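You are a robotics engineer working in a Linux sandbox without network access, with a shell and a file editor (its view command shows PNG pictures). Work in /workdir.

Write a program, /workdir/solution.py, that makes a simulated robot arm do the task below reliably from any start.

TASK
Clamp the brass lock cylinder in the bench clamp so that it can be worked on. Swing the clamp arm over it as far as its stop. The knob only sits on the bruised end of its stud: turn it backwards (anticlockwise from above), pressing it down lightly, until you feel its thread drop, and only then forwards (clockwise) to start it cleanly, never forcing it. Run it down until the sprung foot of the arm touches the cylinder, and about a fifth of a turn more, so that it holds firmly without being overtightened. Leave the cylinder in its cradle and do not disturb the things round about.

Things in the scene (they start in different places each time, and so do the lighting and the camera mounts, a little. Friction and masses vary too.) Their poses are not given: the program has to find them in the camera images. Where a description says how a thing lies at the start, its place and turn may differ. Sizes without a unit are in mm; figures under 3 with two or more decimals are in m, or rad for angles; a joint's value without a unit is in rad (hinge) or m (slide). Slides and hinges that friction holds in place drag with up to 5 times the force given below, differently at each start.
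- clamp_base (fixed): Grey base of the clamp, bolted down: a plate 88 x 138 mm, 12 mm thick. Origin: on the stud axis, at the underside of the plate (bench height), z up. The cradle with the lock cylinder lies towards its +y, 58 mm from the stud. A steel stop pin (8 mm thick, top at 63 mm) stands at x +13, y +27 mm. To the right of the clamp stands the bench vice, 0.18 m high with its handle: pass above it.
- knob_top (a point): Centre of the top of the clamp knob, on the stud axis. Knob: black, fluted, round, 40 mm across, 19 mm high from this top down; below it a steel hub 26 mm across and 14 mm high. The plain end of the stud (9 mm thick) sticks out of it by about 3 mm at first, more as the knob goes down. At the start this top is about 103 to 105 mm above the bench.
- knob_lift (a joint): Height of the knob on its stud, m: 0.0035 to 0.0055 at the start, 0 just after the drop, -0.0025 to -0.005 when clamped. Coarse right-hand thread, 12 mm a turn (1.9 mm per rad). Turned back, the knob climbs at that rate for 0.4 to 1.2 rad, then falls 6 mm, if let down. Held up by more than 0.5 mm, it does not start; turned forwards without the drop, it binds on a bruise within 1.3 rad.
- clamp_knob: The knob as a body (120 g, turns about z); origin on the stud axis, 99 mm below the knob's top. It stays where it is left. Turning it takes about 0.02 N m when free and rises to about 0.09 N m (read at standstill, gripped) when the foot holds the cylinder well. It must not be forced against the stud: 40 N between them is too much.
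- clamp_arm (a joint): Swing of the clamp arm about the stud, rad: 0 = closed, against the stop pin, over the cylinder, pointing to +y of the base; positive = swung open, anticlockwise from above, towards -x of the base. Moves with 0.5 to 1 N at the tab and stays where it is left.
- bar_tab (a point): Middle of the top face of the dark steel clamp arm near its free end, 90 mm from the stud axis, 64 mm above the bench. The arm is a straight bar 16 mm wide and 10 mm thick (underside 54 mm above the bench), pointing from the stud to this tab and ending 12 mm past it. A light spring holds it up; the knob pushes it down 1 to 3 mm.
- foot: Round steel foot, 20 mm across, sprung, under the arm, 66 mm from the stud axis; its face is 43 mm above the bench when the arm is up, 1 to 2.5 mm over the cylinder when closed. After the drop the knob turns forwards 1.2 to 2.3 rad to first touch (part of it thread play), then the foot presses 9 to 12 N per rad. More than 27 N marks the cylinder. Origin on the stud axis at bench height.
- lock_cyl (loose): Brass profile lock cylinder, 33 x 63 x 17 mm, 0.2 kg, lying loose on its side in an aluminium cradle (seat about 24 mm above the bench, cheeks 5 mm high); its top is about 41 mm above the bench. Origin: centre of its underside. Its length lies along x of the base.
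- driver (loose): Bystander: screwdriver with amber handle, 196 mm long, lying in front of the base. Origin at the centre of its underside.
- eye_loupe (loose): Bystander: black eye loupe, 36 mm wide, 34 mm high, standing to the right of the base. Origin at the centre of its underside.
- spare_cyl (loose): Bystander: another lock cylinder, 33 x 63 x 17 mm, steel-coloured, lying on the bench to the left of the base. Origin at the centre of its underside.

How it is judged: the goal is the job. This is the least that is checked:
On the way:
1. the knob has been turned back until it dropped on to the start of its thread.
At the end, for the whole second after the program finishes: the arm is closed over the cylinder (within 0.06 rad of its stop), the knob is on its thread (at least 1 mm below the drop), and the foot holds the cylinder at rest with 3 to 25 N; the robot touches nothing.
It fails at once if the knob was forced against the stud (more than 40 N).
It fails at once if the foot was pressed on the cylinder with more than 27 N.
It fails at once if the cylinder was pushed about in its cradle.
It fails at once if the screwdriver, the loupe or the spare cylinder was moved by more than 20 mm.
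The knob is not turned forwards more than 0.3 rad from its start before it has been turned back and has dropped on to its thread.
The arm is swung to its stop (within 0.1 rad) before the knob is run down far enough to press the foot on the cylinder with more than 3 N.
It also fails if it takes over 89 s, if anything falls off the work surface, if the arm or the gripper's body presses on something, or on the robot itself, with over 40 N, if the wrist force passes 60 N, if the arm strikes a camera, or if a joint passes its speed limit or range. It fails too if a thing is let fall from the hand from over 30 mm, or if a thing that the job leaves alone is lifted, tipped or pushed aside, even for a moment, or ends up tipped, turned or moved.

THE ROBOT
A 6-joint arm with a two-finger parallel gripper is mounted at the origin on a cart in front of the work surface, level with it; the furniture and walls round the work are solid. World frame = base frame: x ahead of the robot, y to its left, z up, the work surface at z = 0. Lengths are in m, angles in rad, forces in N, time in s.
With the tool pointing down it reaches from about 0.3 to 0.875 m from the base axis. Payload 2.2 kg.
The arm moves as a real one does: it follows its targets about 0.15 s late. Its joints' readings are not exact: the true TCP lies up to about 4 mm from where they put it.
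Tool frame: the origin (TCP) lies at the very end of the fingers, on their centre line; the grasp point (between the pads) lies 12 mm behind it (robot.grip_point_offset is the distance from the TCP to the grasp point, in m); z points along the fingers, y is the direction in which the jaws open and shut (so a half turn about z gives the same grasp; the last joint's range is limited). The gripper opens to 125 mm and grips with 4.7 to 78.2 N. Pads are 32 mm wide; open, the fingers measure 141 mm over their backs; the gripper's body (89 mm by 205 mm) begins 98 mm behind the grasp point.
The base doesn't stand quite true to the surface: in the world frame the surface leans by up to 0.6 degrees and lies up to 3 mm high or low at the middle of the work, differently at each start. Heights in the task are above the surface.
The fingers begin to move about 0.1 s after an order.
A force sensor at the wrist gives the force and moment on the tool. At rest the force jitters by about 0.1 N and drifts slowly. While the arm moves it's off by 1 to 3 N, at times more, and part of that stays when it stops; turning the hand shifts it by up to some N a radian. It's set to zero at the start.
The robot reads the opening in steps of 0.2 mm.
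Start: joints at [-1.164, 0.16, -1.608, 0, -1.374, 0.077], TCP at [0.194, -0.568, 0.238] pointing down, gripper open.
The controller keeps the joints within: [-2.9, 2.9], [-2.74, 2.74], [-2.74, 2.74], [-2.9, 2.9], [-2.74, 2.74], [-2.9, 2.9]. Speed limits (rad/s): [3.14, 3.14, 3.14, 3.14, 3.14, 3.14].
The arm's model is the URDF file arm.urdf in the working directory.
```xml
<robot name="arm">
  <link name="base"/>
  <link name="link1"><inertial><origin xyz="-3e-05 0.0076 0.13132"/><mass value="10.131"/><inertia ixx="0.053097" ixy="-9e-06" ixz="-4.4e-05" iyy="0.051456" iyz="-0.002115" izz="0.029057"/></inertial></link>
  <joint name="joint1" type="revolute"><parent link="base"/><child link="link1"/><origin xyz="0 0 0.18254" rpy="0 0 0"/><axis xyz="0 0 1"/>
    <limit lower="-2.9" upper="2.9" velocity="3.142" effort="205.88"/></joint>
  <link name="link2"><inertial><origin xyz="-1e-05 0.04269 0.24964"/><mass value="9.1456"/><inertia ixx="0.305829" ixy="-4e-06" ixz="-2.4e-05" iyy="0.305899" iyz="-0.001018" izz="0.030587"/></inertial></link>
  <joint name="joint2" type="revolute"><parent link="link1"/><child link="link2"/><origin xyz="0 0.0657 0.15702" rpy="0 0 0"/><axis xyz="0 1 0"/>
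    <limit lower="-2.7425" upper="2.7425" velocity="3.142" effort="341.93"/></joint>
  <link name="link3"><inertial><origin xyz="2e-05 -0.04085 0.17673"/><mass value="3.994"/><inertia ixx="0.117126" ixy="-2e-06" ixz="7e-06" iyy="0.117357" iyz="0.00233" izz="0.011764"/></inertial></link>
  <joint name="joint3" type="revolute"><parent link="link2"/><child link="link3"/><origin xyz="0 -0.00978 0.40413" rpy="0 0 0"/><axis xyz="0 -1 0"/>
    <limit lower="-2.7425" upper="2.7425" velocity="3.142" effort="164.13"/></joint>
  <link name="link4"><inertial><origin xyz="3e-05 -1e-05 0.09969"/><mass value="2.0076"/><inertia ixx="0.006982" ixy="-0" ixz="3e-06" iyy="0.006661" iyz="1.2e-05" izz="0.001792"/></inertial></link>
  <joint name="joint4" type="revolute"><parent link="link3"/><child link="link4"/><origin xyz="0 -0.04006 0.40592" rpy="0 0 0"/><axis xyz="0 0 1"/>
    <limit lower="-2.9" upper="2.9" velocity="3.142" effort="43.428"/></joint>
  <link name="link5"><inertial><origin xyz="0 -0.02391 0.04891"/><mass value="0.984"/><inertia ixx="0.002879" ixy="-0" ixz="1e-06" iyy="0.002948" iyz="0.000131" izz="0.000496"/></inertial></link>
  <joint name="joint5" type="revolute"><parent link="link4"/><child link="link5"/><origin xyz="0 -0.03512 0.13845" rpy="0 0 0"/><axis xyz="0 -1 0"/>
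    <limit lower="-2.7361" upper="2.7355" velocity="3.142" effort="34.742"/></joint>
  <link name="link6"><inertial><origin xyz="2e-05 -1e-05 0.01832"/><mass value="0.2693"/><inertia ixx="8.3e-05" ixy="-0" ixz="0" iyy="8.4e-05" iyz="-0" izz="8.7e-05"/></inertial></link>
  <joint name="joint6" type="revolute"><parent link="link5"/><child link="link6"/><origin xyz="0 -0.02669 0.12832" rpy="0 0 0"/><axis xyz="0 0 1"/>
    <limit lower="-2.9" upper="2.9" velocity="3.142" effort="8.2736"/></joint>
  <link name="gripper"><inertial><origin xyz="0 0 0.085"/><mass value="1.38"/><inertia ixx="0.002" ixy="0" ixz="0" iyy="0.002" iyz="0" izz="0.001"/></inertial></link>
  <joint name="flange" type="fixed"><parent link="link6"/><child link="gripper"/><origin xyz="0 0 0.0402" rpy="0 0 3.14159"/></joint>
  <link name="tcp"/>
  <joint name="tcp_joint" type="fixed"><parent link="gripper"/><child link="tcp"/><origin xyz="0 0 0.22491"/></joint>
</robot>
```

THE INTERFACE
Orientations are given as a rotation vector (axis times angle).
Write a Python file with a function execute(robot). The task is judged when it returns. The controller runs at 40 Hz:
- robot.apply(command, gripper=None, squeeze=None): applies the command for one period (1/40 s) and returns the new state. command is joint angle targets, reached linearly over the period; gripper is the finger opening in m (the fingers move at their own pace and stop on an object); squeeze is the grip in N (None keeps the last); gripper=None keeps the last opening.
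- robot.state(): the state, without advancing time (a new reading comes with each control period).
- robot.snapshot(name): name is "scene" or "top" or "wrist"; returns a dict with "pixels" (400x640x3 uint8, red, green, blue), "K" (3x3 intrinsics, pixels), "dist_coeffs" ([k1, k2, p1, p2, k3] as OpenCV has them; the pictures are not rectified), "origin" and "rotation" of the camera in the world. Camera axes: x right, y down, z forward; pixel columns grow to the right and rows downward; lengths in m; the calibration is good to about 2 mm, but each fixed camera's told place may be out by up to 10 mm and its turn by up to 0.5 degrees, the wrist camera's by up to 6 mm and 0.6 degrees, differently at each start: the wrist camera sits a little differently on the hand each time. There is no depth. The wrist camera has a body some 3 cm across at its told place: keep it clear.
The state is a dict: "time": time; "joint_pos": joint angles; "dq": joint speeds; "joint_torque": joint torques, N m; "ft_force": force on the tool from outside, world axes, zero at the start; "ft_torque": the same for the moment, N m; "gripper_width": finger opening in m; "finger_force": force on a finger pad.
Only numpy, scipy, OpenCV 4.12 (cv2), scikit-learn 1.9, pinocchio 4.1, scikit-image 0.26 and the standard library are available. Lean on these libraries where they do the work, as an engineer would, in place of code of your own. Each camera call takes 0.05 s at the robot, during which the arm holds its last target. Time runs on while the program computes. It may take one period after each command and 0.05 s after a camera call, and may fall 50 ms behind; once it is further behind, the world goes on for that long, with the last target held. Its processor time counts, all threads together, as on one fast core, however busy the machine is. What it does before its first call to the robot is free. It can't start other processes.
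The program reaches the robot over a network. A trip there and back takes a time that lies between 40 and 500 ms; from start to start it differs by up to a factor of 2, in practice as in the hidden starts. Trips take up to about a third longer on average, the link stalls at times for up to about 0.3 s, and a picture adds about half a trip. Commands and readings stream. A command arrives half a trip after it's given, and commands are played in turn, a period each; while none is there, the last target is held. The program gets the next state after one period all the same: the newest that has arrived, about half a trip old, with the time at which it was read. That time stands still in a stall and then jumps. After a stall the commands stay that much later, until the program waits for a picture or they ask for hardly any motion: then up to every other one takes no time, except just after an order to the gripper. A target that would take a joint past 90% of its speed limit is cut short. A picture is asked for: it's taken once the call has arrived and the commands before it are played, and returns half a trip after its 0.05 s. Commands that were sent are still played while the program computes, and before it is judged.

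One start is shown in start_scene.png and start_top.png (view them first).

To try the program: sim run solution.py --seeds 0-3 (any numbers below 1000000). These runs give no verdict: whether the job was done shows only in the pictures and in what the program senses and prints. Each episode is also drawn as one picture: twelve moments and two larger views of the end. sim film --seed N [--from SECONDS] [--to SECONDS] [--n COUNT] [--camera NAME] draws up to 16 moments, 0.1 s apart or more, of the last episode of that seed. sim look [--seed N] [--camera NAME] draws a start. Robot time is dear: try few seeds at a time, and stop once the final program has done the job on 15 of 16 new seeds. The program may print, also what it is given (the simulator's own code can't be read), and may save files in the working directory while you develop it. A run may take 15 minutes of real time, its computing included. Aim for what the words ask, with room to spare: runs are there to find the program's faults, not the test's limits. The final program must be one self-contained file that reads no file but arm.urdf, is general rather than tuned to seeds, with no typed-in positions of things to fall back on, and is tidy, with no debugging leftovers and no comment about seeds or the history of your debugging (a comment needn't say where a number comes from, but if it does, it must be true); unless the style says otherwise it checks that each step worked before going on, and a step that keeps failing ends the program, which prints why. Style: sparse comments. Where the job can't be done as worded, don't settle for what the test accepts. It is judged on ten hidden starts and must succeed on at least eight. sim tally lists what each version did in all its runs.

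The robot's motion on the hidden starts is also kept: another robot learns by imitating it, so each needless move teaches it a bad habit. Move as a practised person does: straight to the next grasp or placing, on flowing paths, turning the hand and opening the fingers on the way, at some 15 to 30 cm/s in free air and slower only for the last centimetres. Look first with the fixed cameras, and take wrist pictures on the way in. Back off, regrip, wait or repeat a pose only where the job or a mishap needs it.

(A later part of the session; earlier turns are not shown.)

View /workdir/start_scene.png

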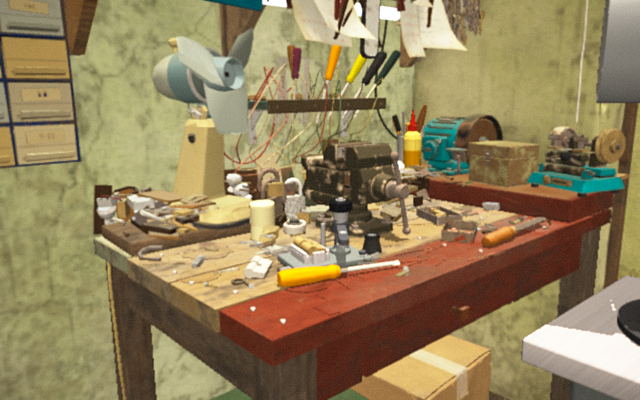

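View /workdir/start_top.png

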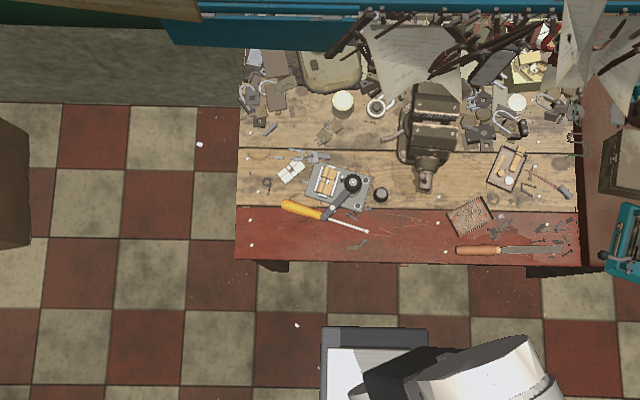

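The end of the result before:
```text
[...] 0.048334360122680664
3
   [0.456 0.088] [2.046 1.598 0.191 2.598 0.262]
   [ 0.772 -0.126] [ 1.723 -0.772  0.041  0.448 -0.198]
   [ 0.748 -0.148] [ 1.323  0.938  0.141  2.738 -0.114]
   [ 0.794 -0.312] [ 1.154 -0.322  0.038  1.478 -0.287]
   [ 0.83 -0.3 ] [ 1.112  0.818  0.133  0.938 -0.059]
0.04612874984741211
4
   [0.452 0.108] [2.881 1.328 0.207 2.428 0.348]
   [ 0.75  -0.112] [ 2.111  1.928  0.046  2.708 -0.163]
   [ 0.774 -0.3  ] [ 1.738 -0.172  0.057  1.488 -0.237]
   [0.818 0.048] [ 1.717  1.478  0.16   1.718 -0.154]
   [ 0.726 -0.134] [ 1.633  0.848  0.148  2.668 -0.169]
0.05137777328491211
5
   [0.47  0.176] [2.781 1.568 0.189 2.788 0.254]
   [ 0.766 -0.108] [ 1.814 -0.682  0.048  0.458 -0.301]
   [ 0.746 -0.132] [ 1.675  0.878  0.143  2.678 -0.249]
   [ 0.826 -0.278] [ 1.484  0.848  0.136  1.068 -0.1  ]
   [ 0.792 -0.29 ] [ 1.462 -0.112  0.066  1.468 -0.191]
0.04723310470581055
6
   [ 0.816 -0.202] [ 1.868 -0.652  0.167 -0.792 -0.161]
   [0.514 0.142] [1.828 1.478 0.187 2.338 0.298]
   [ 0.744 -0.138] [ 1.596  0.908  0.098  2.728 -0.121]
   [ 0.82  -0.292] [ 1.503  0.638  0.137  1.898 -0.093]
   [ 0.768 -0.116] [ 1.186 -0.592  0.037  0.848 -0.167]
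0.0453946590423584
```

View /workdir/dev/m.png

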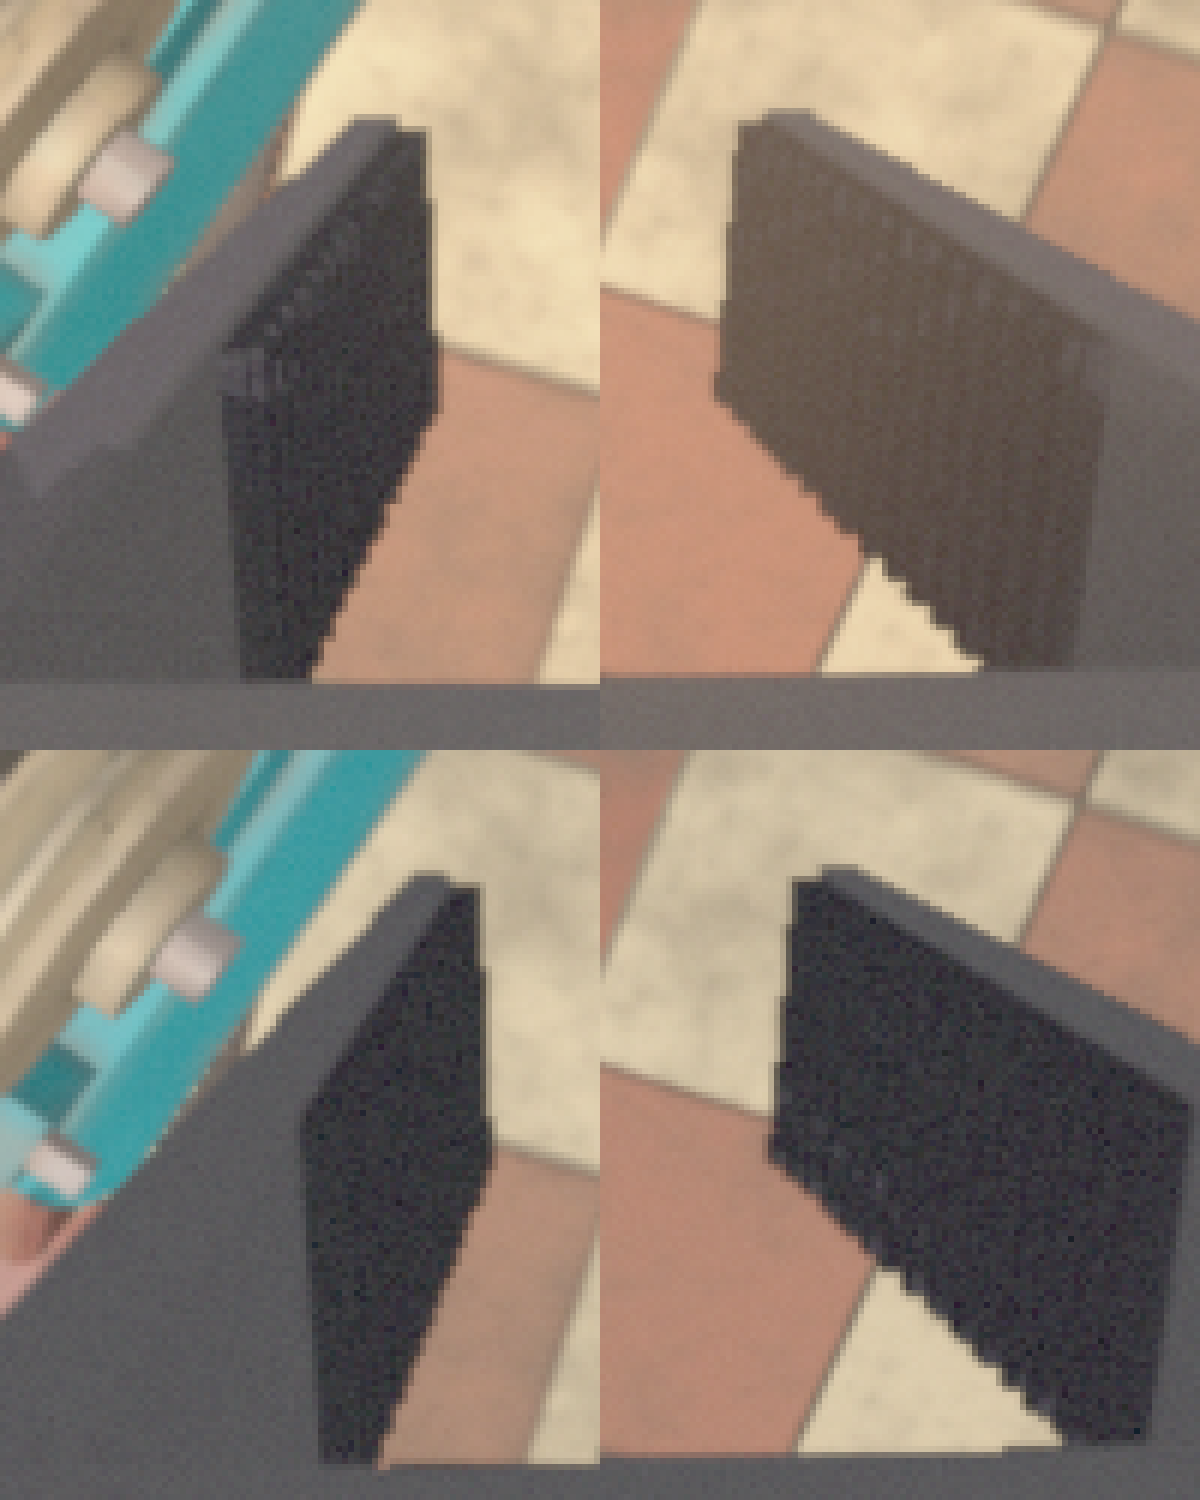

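```bash
cd /workdir; (cat dev/core.py; cat <<'E'

import pickle,time
def execute(robot):
    arm=Arm(robot); shots=[]
    def snap(n):
        s=robot.snapshot(n); shots.append((n,s,robot.state(),arm.target.copy())); return s
    top=View(snap('top')); snap('wrist'); snap('scene')
    c=[]
    for k,s in knob_candidates(top,(.25,-.5),(.85,.5)):
        a,s1=cradle_direction(top,k); b,s2=bar_direction(top,k,a); c.append((.05*s+2*s1+s2,k,a,b))
    _,k,a,b=max(c,key=lambda x:x[0]); print(k,a,b)
    p=np.r_[place(k,b,.06,0,.21),b]
    arm.glide([(arm.target+p)/2+[0,0,.04,0],p],.28,.06)
    snap('wrist')
    for _ in range(20): arm.step(arm.target)
    snap('wrist')
    p=np.r_[k,.125,1.3]
    arm.glide([p+[0,0,.04,0],p],.15)
    snap('wrist')
    for y in (1.3,2.6,1.0,-.6,-2.0,1.3):
        if y!=arm.target[3]: arm.glide([np.r_[k,.125,y]],.08)
        for _ in range(20): arm.step(arm.target)
        snap('wrist')
    pickle.dump((shots,np.array(arm.log),(k,a,b)),open('/workdir/dev/s1_%d.pk'%int(time.time()*1000),'wb'))
E
) > dev/p1.py; time sim run dev/p1.py --seeds 2-4; ls pics dev
```

```text
seed 2: ran (23.47 s)
  peaks (forces smoothed over 0.04 s; joint_speed as a share of its limit): {'wrist_N': 1.29, 'joint_speed': 0.41}
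  printed:
    [0.492 0.096] 1.2684073464101786 2.568407346410178
seed 3: ran (23.04 s, 0.05 s of it while the program computed)
  peaks (forces smoothed over 0.04 s; joint_speed as a share of its limit): {'wrist_N': 1.25, 'joint_speed': 0.42}
  printed:
    [0.472 0.082] 1.598407346410176 2.5784073464101755
seed 4: ran (23.57 s, 0.05 s of it while the program computed)
  peaks (forces smoothed over 0.04 s; joint_speed as a share of its limit): {'wrist_N': 1.25, 'joint_speed': 0.38}
  printed:
    [0.488 0.098] 1.298407346410178 2.3984073464101776
seed 2 drawn, picture: /workdir/pics/film_5_2.png
seed 3 drawn, picture: /workdir/pics/film_5_3.png
seed 4 drawn, picture: /workdir/pics/film_5_4.png
3 run
dev:
a0.py
a1.py
core.py
m.png
p0.py
p1.py
s0_1799214942454.pk
s0_1799214943399.pk
s1_1799216308744.pk
s1_1799216310102.pk
s1_1799216310212.pk

pics:
film_5_2.png
film_5_3.png
film_5_4.png
look_1.png
look_2.png
look_3.png
look_4.png
look_5.png
look_6.png
look_7.png

real	0m52.747s
user	0m0.022s
sys	0m0.011s
```

```bash
cd /workdir; cat > dev/plot.py <<'E'
import cv2,numpy as np
def plot(panels,path,W=900,H=230,cols=2):
    out=[]
    C=[(0,0,220),(0,150,0),(220,0,0),(0,0,0),(200,0,200),(0,160,200),(160,160,0),(120,120,120)]
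    for title,series in panels:
        im=np.full((H,W,3),255,np.uint8)
        X=np.concatenate([s[0] for s in series]);Y=np.concatenate([s[1] for s in series])
        x0,x1,y0,y1=X.min(),X.max()+1e-9,Y.min(),Y.max()+1e-9
        fx=lambda x:60+(x-x0)/(x1-x0)*(W-70); fy=lambda y:H-20-(y-y0)/(y1-y0)*(H-40)
        def ticks(a,b,n):
            s=10**np.floor(np.log10((b-a)/n)); s*=min(k for k in(1,2,5,10) if (b-a)/(s*k)<=n*1.0001)
            return np.arange(np.ceil(a/s)*s,b,s)
        for t in ticks(x0,x1,16): cv2.line(im,(int(fx(t)),20),(int(fx(t)),H-20),(225,)*3); cv2.putText(im,'%g'%round(t,6),(int(fx(t))-10,H-5),0,.4,(0,0,0))
        for t in ticks(y0,y1,8): cv2.line(im,(60,int(fy(t))),(W,int(fy(t))),(225,)*3); cv2.putText(im,'%g'%round(t,6),(2,int(fy(t))+4),0,.4,(0,0,0))
        for i,(x,y) in enumerate(series): cv2.polylines(im,[np.c_[fx(x),fy(y)].astype(np.int32)],False,C[i%8],1,cv2.LINE_AA)
        cv2.putText(im,title,(70,14),0,.5,(0,0,0)); out.append(im)
    while len(out)%cols: out.append(out[0]*0+255)
    cv2.imwrite(path,np.vstack([np.hstack(out[i:i+cols]) for i in range(0,len(out),cols)]))
E
cat > dev/a2.py <<'E'
from plot import *
import pickle,glob
o=[];P=[]
for p in sorted(glob.glob('dev/s1_*')):
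    sh,L,_=pickle.load(open(p,'rb'))
    o.append(np.hstack([sh[i][1]['pixels'][...,::-1] for i in (3,5,8)]))
    t=L[:,0]
    P+=[('err mm',[(t,1e3*(L[:,5+i]-L[:,1+i]).clip(-.004,.004)) for i in range(3)]),('F, yaw',[(t,L[:,9+i]) for i in range(3)]+[(t,L[:,8])]),('Tz',[(t,L[:,14])])]
cv2.imwrite('dev/m.png',np.vstack(o));plot(P,'dev/p.png',W=640,H=300,cols=3)
E
python3 dev/a2.py
```

View /workdir/dev/m.png

View /workdir/dev/p.png

View /workdir/pics/film_5_2.png

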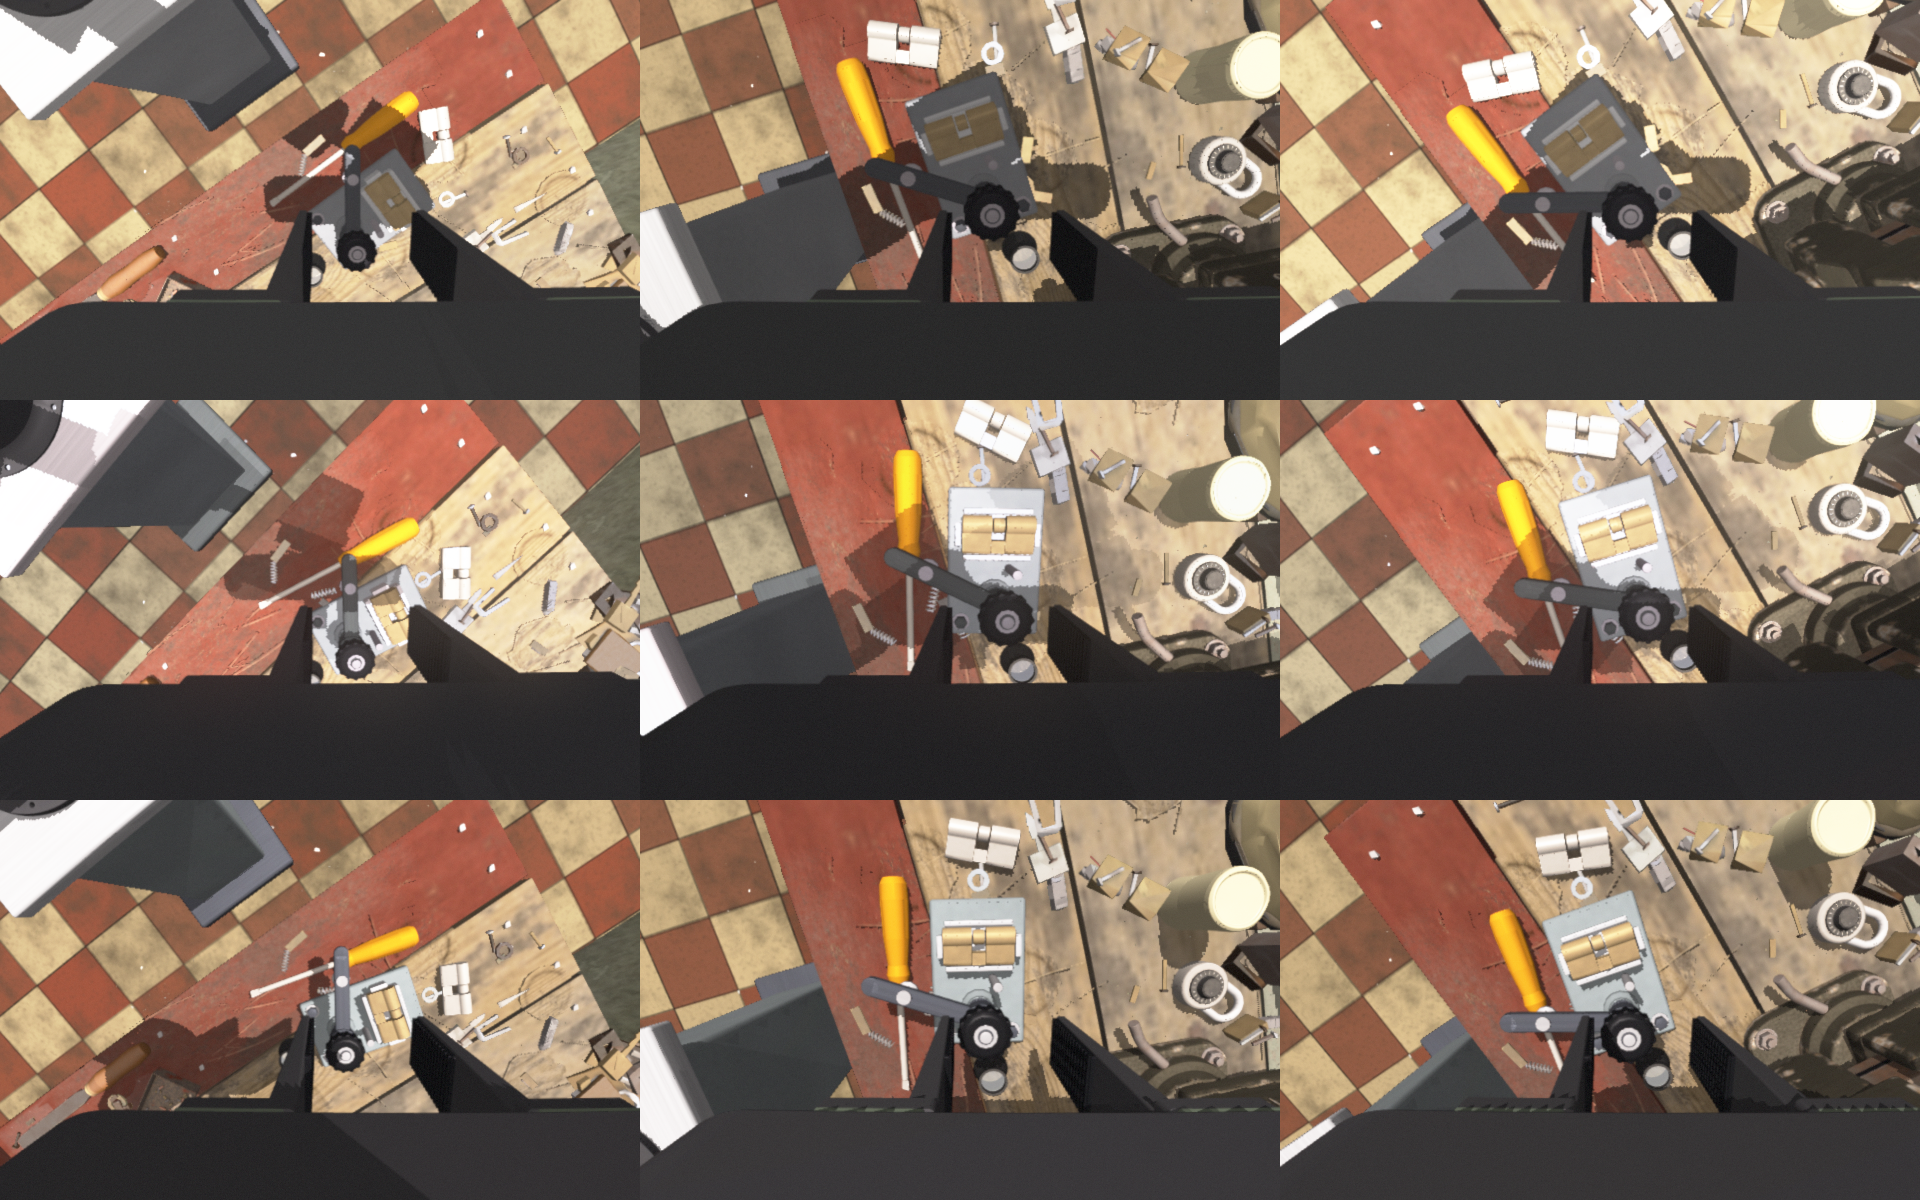

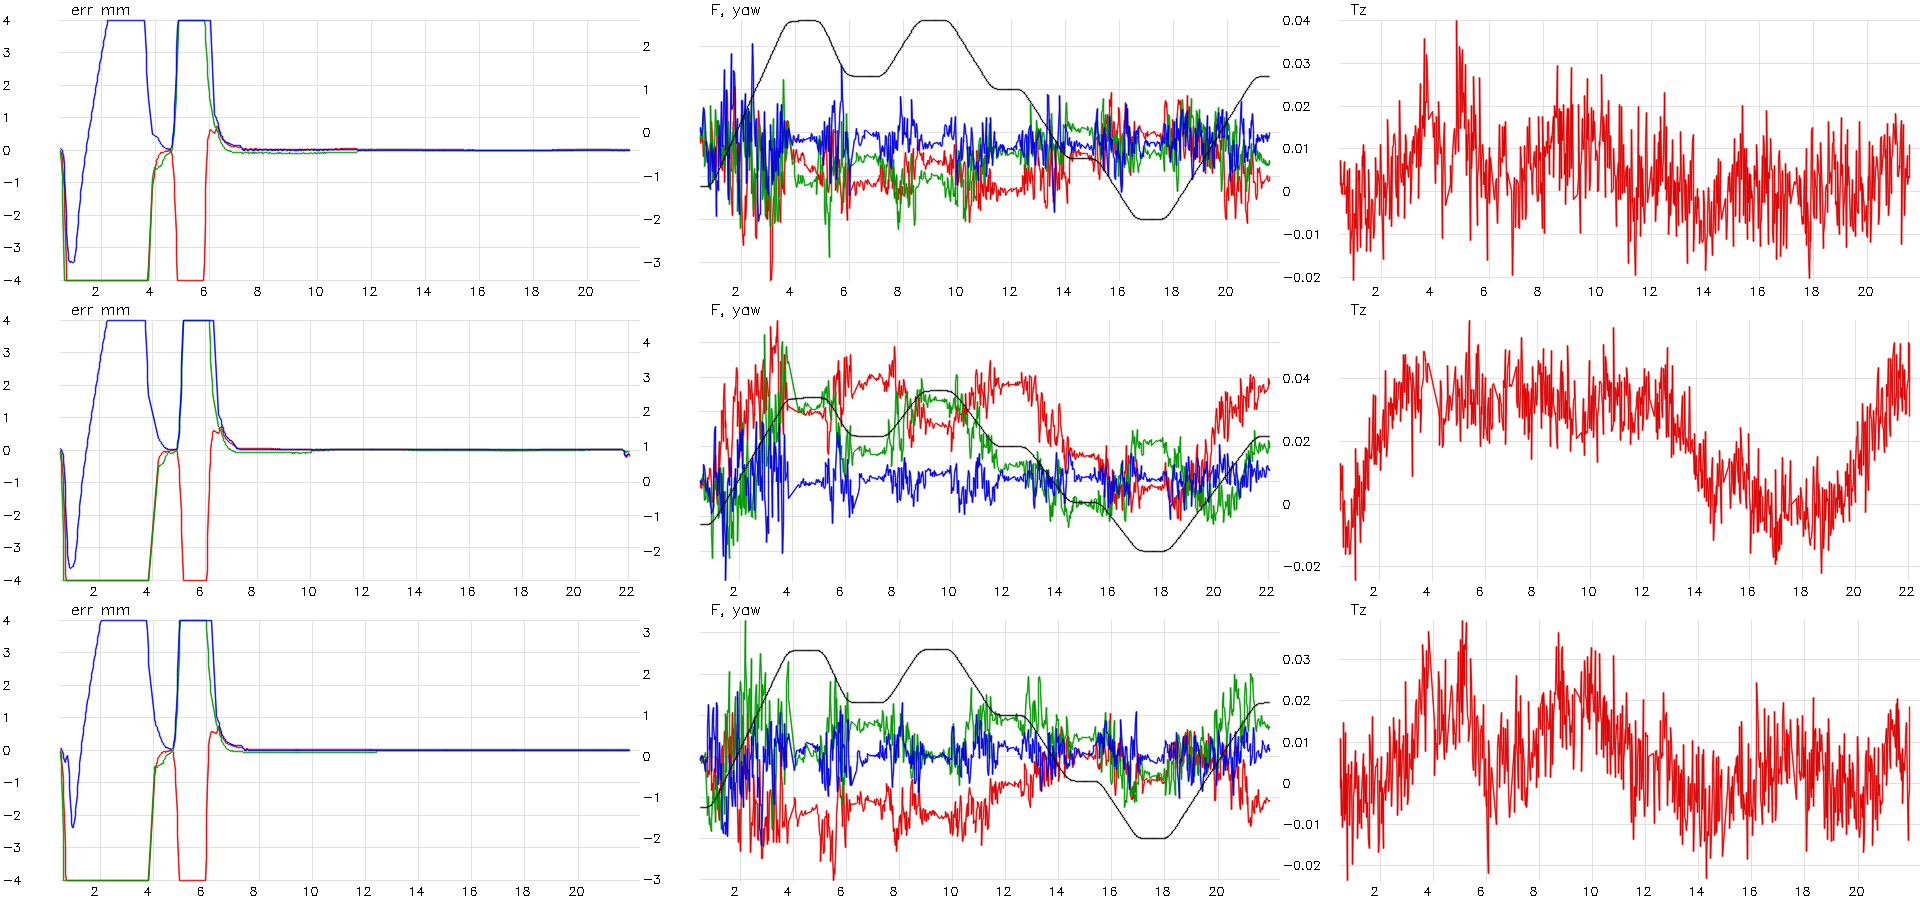

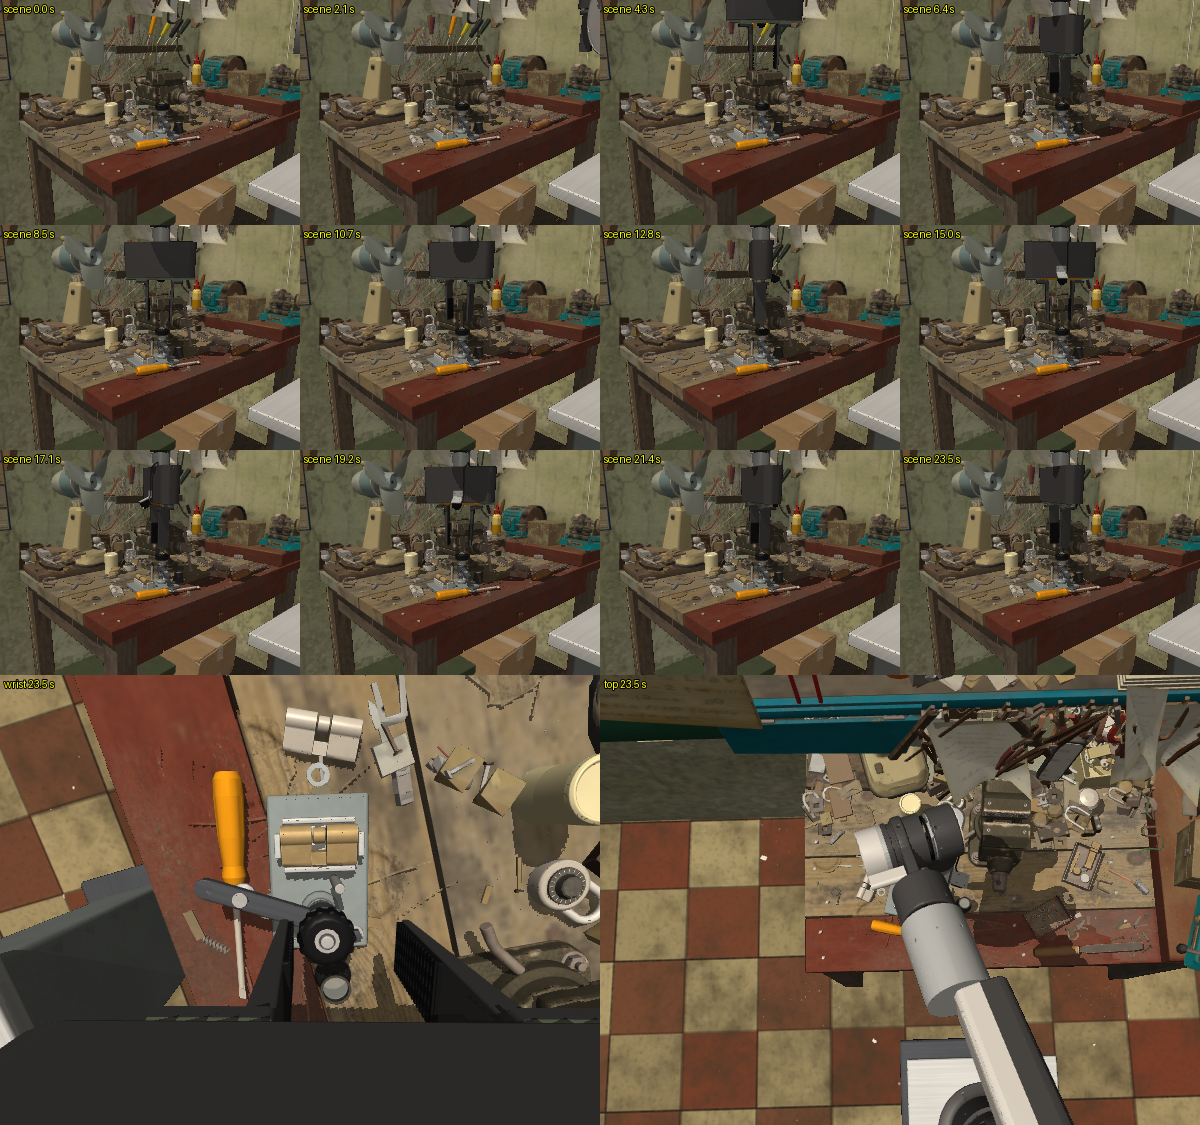

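```bash
cd /workdir; cat > dev/a2.py <<'E'
from plot import *
import pickle,glob
from scipy.ndimage import uniform_filter1d as uf
o=[];P=[]
for p in sorted(glob.glob('dev/s1_*')):
    sh,L,_=pickle.load(open(p,'rb'))
    o.append(np.hstack([cv2.resize(sh[i][1]['pixels'][y:y+170,x:x+210,::-1],None,fx=3,fy=3,interpolation=cv2.INTER_CUBIC) for i,x,y in ((3,260,120),(5,220,80),(0,250,110))]))
    t=L[:,0];m=t>7.5
    P+=[('tau6',[(t,L[:,22])]),('Tz vs yaw',[(L[m,8],uf(L[m,14],12)),(L[~m,8],uf(L[~m,14],12))]),('Txy vs yaw',[(L[m,8],uf(L[m,12+i],6)) for i in (0,1)])]
cv2.imwrite('dev/m.png',np.vstack(o));plot(P,'dev/p.png',W=640,H=300,cols=3)
E
python3 dev/a2.py
```

View /workdir/dev/m.png

View /workdir/dev/p.png

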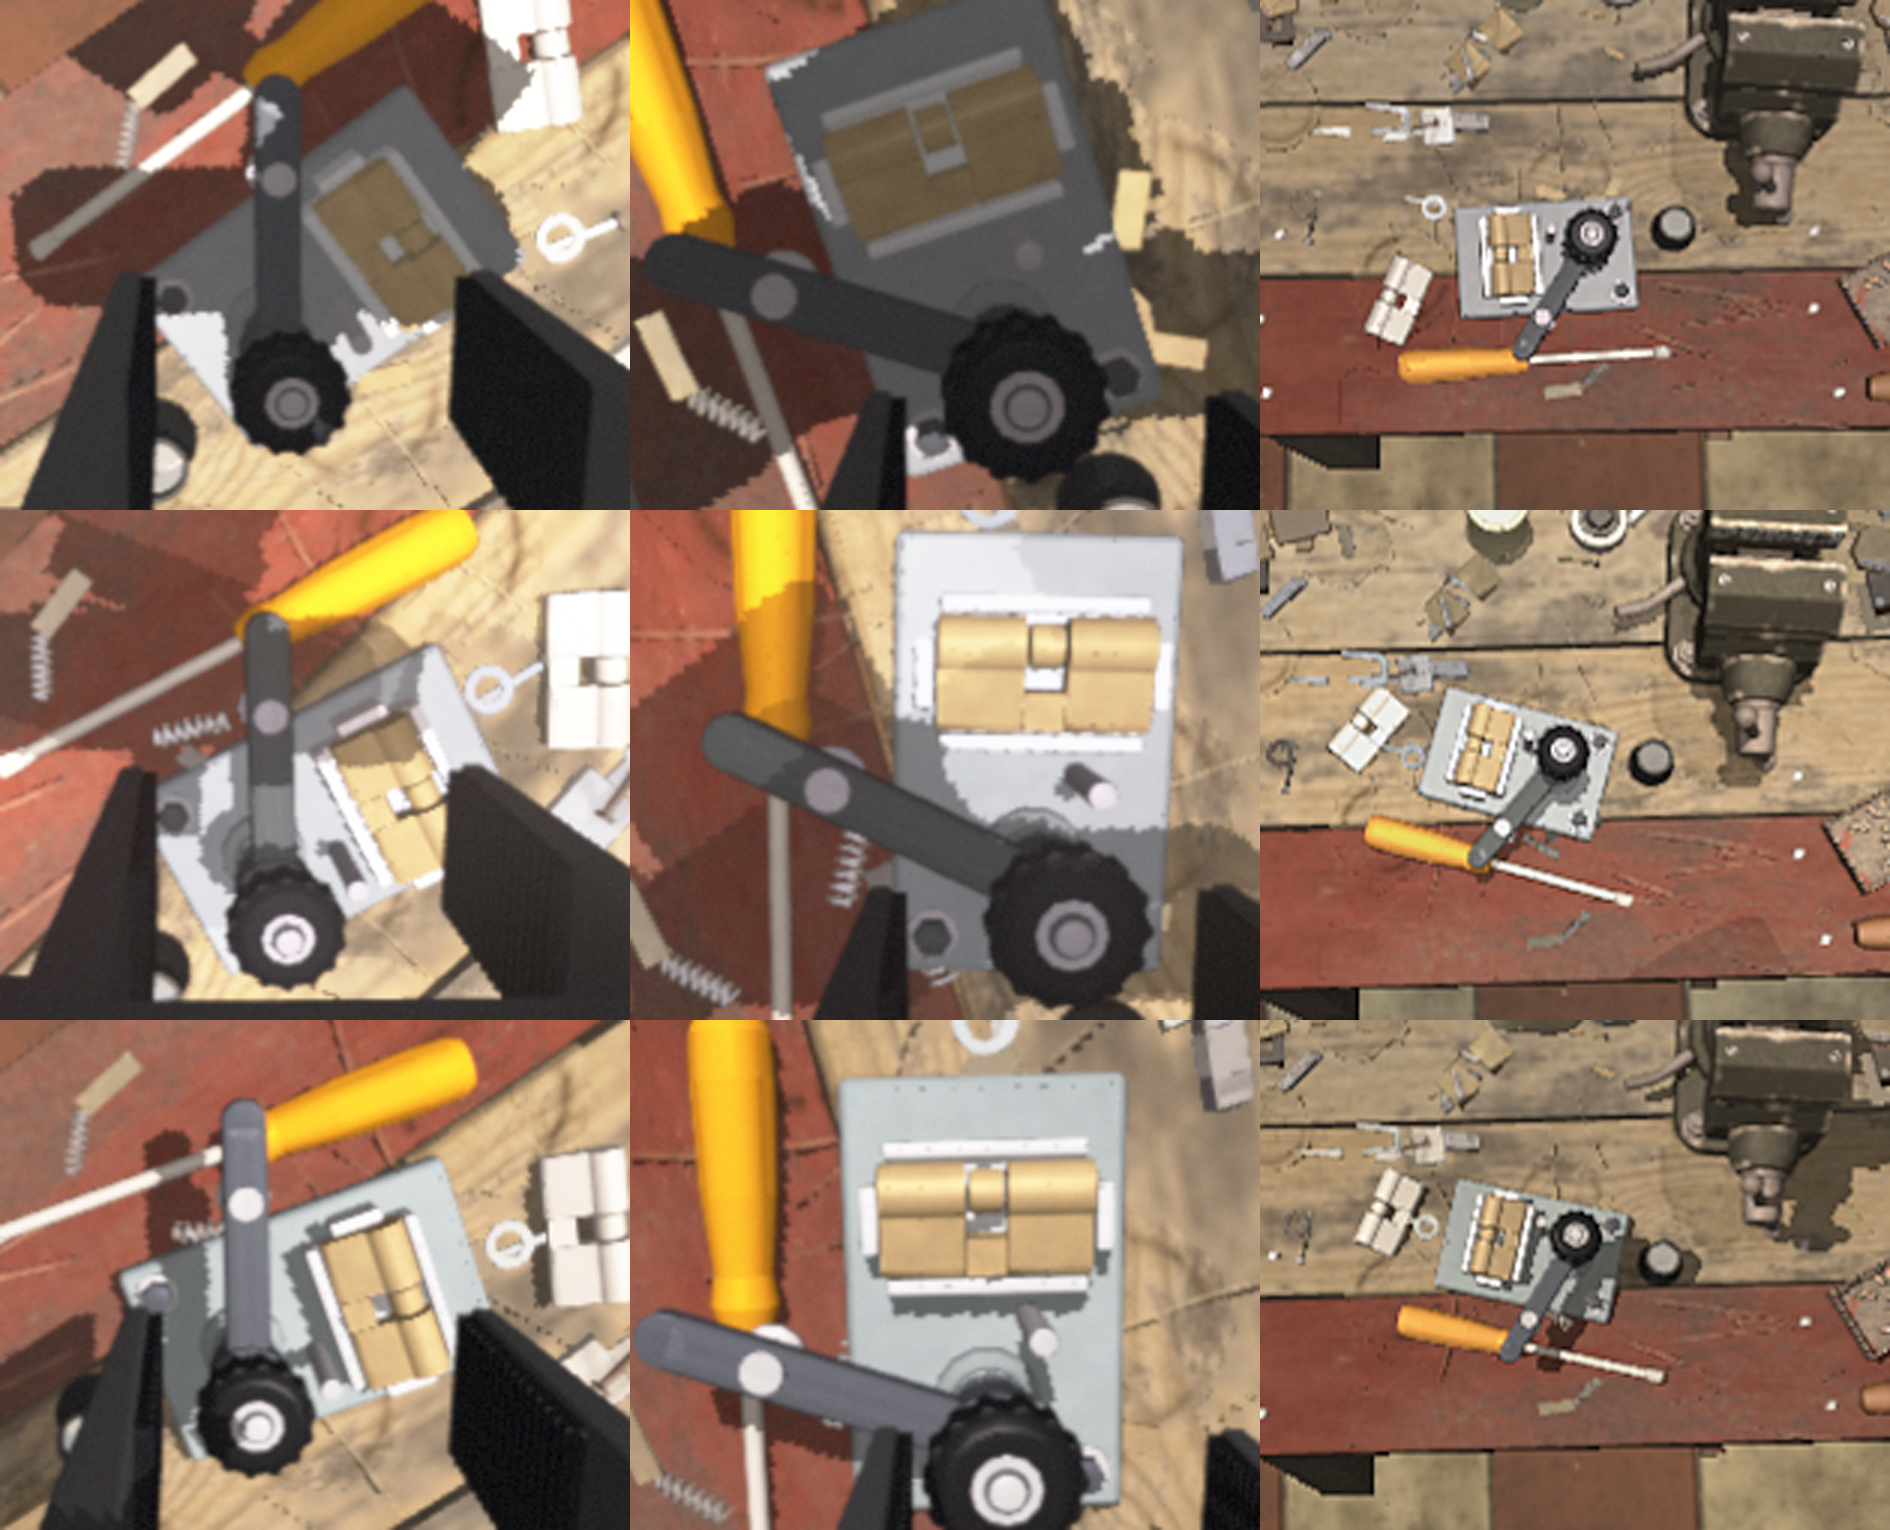

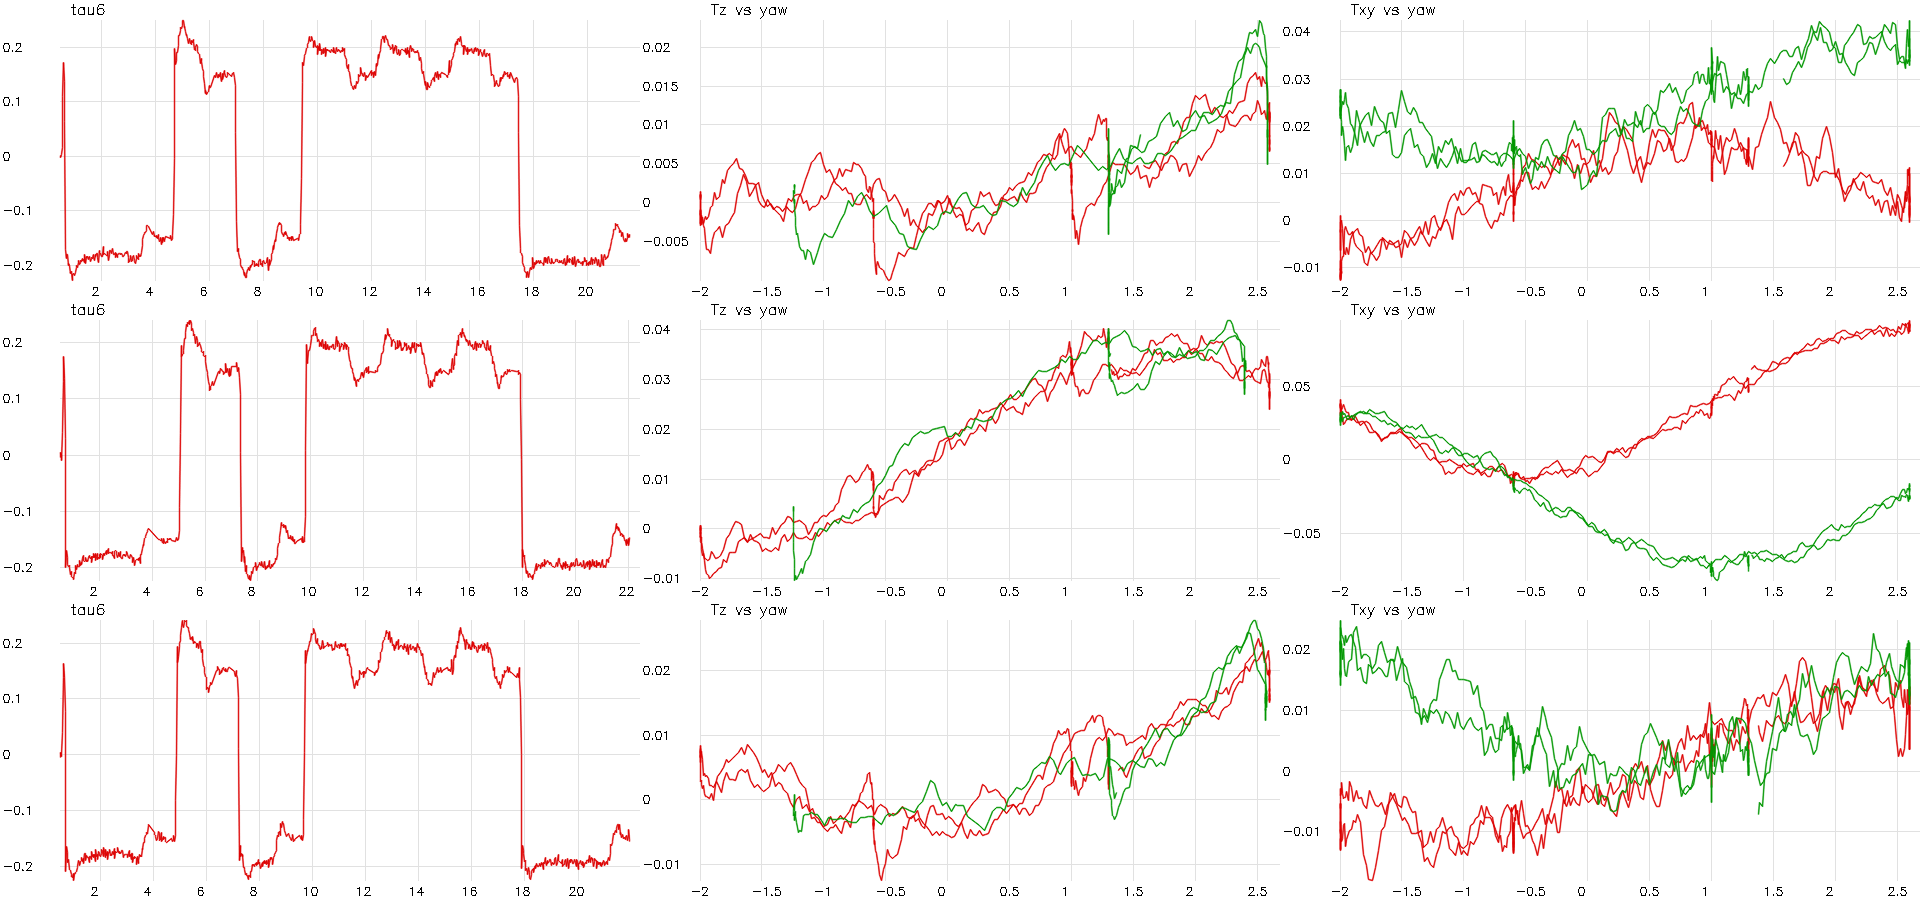

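```bash
cd /workdir; cat > dev/a3.py <<'E'
exec(open('dev/core.py').read())
import pickle,glob,time
np.set_printoptions(precision=2,suppress=True,linewidth=200)
m=pin.buildModelFromUrdf('arm.urdf');D=m.createData();f=m.getFrameId('tcp')
def fk(q):
    pin.framesForwardKinematics(m,D,q);return D.oMf[f].copy()
def find_edges(view,image,points,outward,reach):
    uv=view.project(points); n=view.project(points+1e-4*outward)-uv; n/=np.linalg.norm(n,axis=1,keepdims=True)
    s=np.arange(-reach-1,reach+1.01,.25)
    p=uv[:,None]+s[:,None]*n[:,None]
    prof=map_coordinates(image,[p[...,1],p[...,0]],order=1,mode='nearest')
    fall=prof[:,:-8]-prof[:,8:]
    w=np.maximum(fall-.7*fall.max(1,keepdims=True),0)+1e-12
    return uv+n*((w*s[4:-4]).sum(1)/w.sum(1))[:,None],n,fall.max(1)
def circle(c,r,z,n=24):
    a=np.arange(n)*2*np.pi/n
    return place(c,a,r,0,z),place((0,0),a,1,0,0)
def side(c,ang,a,b,z,n=12):
    p=np.linspace(a,b,n);d=np.subtract(b,a)
    return place(c,ang,p[:,0],p[:,1],z),np.tile(place((0,0),ang,d[1],-d[0],0),(n,1))/np.linalg.norm(d)
def model(p):
    c=p[:2];dz,a,b=p[2:5];rw,rs,zs,py,pw,zp,c0,c1,cw=p[11:20]
    return [('g',*circle(c,rw,KNOB_TOP+dz)),('g',*circle(place(c,b,.066,0,0),rs,zs+dz)),
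      ('p',*side(c,a,(py,-.04),(py,.04),zp+dz)),('p',*side(c,a,(.03,-pw),(.095,-pw),zp+dz)),('p',*side(c,a,(.095,pw),(.05,pw),zp+dz)),
      ('w',*side(c,a,(c1,-.028),(c1,.028),.033+dz)),('w',*side(c,a,(c0,.028),(c0,-.028),.033+dz)),
      ('w',*side(c,a,(.045,-cw),(.071,-cw),.037+dz)),('w',*side(c,a,(.071,cw),(.045,cw),.037+dz))]
for path in sorted(glob.glob('dev/s1_*')):
    sh,L,(k,a,b)=pickle.load(open(path,'rb'))
    V=[View(s[1]) for s in sh[4:5]+sh[6:]];base=[(v.origin.copy(),v.R.copy()) for v in V]
    for s in sh[3:7]:
        T=fk(s[2]['joint_pos']);print(' mount',1e3*T.actInv(s[1]['origin']))
    def setc(p):
        for v,(o,R) in zip(V,base): v.origin=o+R@p[5:8]; v.R=R@Rotation.from_rotvec(p[8:11]).as_matrix()
    ks=np.array([knob_candidates(v,k-.03,k+.03,.001)[0][0] for v in V])
    A=np.vstack([np.c_[np.eye(2),-v.R[:2,:2]] for v in V]);x=np.linalg.lstsq(A,ks.ravel(),rcond=None)[0]
    p=np.r_[x[:2],0,a,b,x[2:],0,0,0,0,.0085,.0065,.066,.102,.044,.012,.0415,.0745,.0315]
    for reach in (4,3,2,2):
        setc(p)
        E=[[find_edges(v,{'g':np.sqrt(v.grey),'w':v.warmth,'p':-v.warmth}[ch],P,N,reach) for ch,P,N in model(p)] for v in V]
        def res(p):
            setc(p);M=model(p)
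            return np.concatenate([((v.project(mm[1])-e[0])*e[1]).sum(1) for v,EE in zip(V,E) for mm,e in zip(M,EE)]+[p[5:8]/.003,p[8:11]/.01,[(p[15]-.044)/.0001]])
        r=least_squares(res,p,loss='cauchy',f_scale=.5,x_scale=.01);p=r.x
    print('top',1e3*k,a,b,'\nfit',1e3*p[:5],'cam',1e3*p[5:11],'\ndims',1e3*p[11:],np.median(abs(r.fun)))
    v=View(sh[1][1]);T=fk(sh[1][2]['joint_pos']);w=sh[1][2]['gripper_width']/2
    R0=T.rotation.T@v.R;o0=T.actInv(v.origin);v.R=R0
    h=.014
    P=[];N=[]
    for sg in(-1,1):
        P+=[np.linspace((-.012,sg*w,0),(.012,sg*w,0),12),np.linspace((-h,sg*w,-.003),(-h,sg*w,-.025),12),np.linspace((h,sg*(w+.0008),0),(h,sg*(w+.002),0),4)]
        N+=[np.tile((0,-sg,0),(12,1)),np.tile((-1,0,0),(12,1)),np.tile((1,0,0),(4,1))]
    P=np.vstack(P);N=np.vstack(N);x=np.zeros(6)
    def setv(x): v.origin=o0+R0@x[:3]; v.R=R0@Rotation.from_rotvec(x[3:]).as_matrix()
    for reach in(14,5,2.5):
        setv(x);e=find_edges(v,np.log(v.grey+10) if reach>3 else v.grey,P,N,reach)
        def res(x):
            setv(x);return np.r_[((v.project(P)-e[0])*e[1]).sum(1),x[3:]/.01]
        r=least_squares(res,x,loss='soft_l1',f_scale=.5,x_scale=.01);x=r.x
    print('finger cam',1e3*x,'\nres',r.fun[:-3:2])
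    tp=np.array([0,0,.02]);setv(x);u1=v.project(tp);setv(p[5:11]);print('axis px',u1,v.project(tp),'\n')
E
python3 dev/a3.py
```

```text
 mount [  67.64  -26.08 -206.02]
 mount [  67.72  -24.44 -205.65]
 mount [  67.95  -24.64 -207.06]
 mount [  67.76  -24.37 -205.65]
top [472.  82.] 1.598407346410176 2.5784073464101755 
fit [ 471.15   88.47   -1.01 1626.55 2578.22] cam [-1.13  1.84  0.15  3.32  2.43  1.36] 
dims [  8.56   6.    64.61 100.33  44.33   8.05  41.93  74.51  30.96] 0.19233668366149215
finger cam [-6.11  7.13 22.26 -3.57 36.41  1.  ] 
res [-1.05 -1.77  1.45 -1.45  0.27  2.03  0.28 -1.86 -0.14  1.97 -0.1  -0.79 -1.41 -1.33 -1.88  0.03 -0.16 -1.07  1.6  -2.09 -0.88  0.02  0.63  0.02  1.22 -1.23 -0.45 -0.16]
axis px [356.68 215.56] [356.66 223.97] 

 mount [  67.64  -26.86 -206.06]
 mount [  67.73  -24.38 -205.63]
 mount [  67.96  -24.64 -207.12]
 mount [  67.76  -24.36 -205.76]
top [488.  98.] 1.298407346410178 2.3984073464101776 
fit [ 497.53   89.68   -7.03 1157.44 2249.24] cam [  6.53  -0.92  -0.16 -11.46  -7.02 134.69] 
dims [  8.75   7.78  61.65 100.84  44.68  11.91  41.63  74.57  31.63] 0.7364236010948702
finger cam [   3.61 -110.16   72.98 -649.54   -1.9     4.21] 
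res [-0.34 -0.67 -2.85  0.97 -2.53  1.83  2.21  2.46  1.21 -0.63 -0.29 -1.71  0.47  1.49 -0.25  0.42 -0.49 -0.54 -0.8  -1.07 -0.39  0.13 -0.1  -0.33  0.23 -0.3  -0.67  3.06]
axis px [355.53 205.65] [352.01 219.01] 

 mount [  67.69  -26.21 -206.19]
 mount [  67.71  -24.44 -205.65]
 mount [  68.    -24.71 -207.14]
 mount [  67.76  -24.37 -205.64]
top [492.  96.] 1.2684073464101786 2.568407346410178 
fit [ 482.47   93.01   -3.25 1336.9  2573.34] cam [-0.94 -3.79 -0.11 -2.31 -4.41  0.82] 
dims [  8.61   5.95  66.6  100.09  43.98  10.33  41.77  74.72  31.14] 0.19750445751980888
finger cam [  4.66   5.74  18.99   0.79 -14.84   1.2 ] 
res [-1.7  -0.05 -0.38  0.78  2.65 -2.09 -0.1  -2.02  0.19  1.35  0.34  0.27 -0.32  1.48 -1.77 -2.15  1.18 -1.46  0.78 -1.64 -0.32 -0.53 -2.16 -0.81 -1.94  0.57 -2.26 -1.04]
axis px [356.58 219.15] [358.64 230.34]
```

```bash
cd /workdir; sed -i 's/np.log(v.grey+10) if reach>3 else v.grey/-np.log(v.grey+10) if reach>3 else -v.grey/; s/^    A=np.vstack/    print(1e3*ks.T)\n    A=np.vstack/' dev/a3.py; python3 dev/a3.py | grep -v mount
```

```text
[[468. 472. 468. 473. 474. 470. 472.]
 [ 91.  92.  90.  91.  87.  85.  92.]]
top [472.  82.] 1.598407346410176 2.5784073464101755 
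fit [ 471.15   88.47   -1.01 1626.55 2578.22] cam [-1.13  1.84  0.15  3.32  2.43  1.36] 
dims [  8.56   6.    64.61 100.33  44.33   8.05  41.93  74.51  30.96] 0.19233668366149215
finger cam [-1.14 -1.9   5.66 -4.66  2.74  2.01] 
res [-0.49  0.2   0.12 -0.16 -0.52  0.23 -1.1   0.59  0.02 -0.83  0.33 -0.09 -3.12 -3.14 -0.52  0.02  0.22 -0.3   0.12 -0.54 -0.21  0.59  0.24  0.12  0.59 -0.53 -2.66 -2.97]
axis px [357.47 227.44] [356.66 223.97] 

[[492. 496. 490. 498. 500. 508. 496.]
 [100. 101.  98. 100.  93.  68. 101.]]
top [488.  98.] 1.298407346410178 2.3984073464101776 
fit [ 497.53   89.68   -7.03 1157.44 2249.24] cam [  6.53  -0.92  -0.16 -11.46  -7.02 134.69] 
dims [  8.75   7.78  61.65 100.84  44.68  11.91  41.63  74.57  31.63] 0.7364236010948702
finger cam [-1.21  1.27 -1.13 -2.78  2.71  6.21] 
res [-0.2  -0.51  0.18 -0.08 -0.48  0.28 -1.07 -0.65  1.05  0.27 -0.56  0.73 -3.29 -3.3  -0.25  0.14 -0.43 -0.02 -0.4  -0.17 -0.03  0.4  -0.27 -0.23 -0.35 -0.68 -2.52 -2.5 ]
axis px [356.54 222.36] [352.01 219.01] 

[[484. 483. 483. 484. 482. 482. 483.]
 [ 96.  92.  94.  92.  92.  94.  92.]]
top [492.  96.] 1.2684073464101786 2.568407346410178 
fit [ 482.47   93.01   -3.25 1336.9  2573.34] cam [-0.94 -3.79 -0.11 -2.31 -4.41  0.82] 
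dims [  8.61   5.95  66.6  100.09  43.98  10.33  41.77  74.72  31.14] 0.19750445751980888
finger cam [-2.25 -4.55  1.31 -1.36  0.5  -6.97] 
res [-0.19 -0.35 -0.04  0.22  0.03 -0.25 -0.95 -1.58 -0.06  0.08 -1.1   0.12 -2.73 -2.75  0.21 -0.18  0.07 -0.01 -0.28  0.08  0.06  0.21 -0.04 -0.02 -0.09  0.38 -2.98 -3.  ]
axis px [358.81 232.3 ] [358.64 230.34]
```

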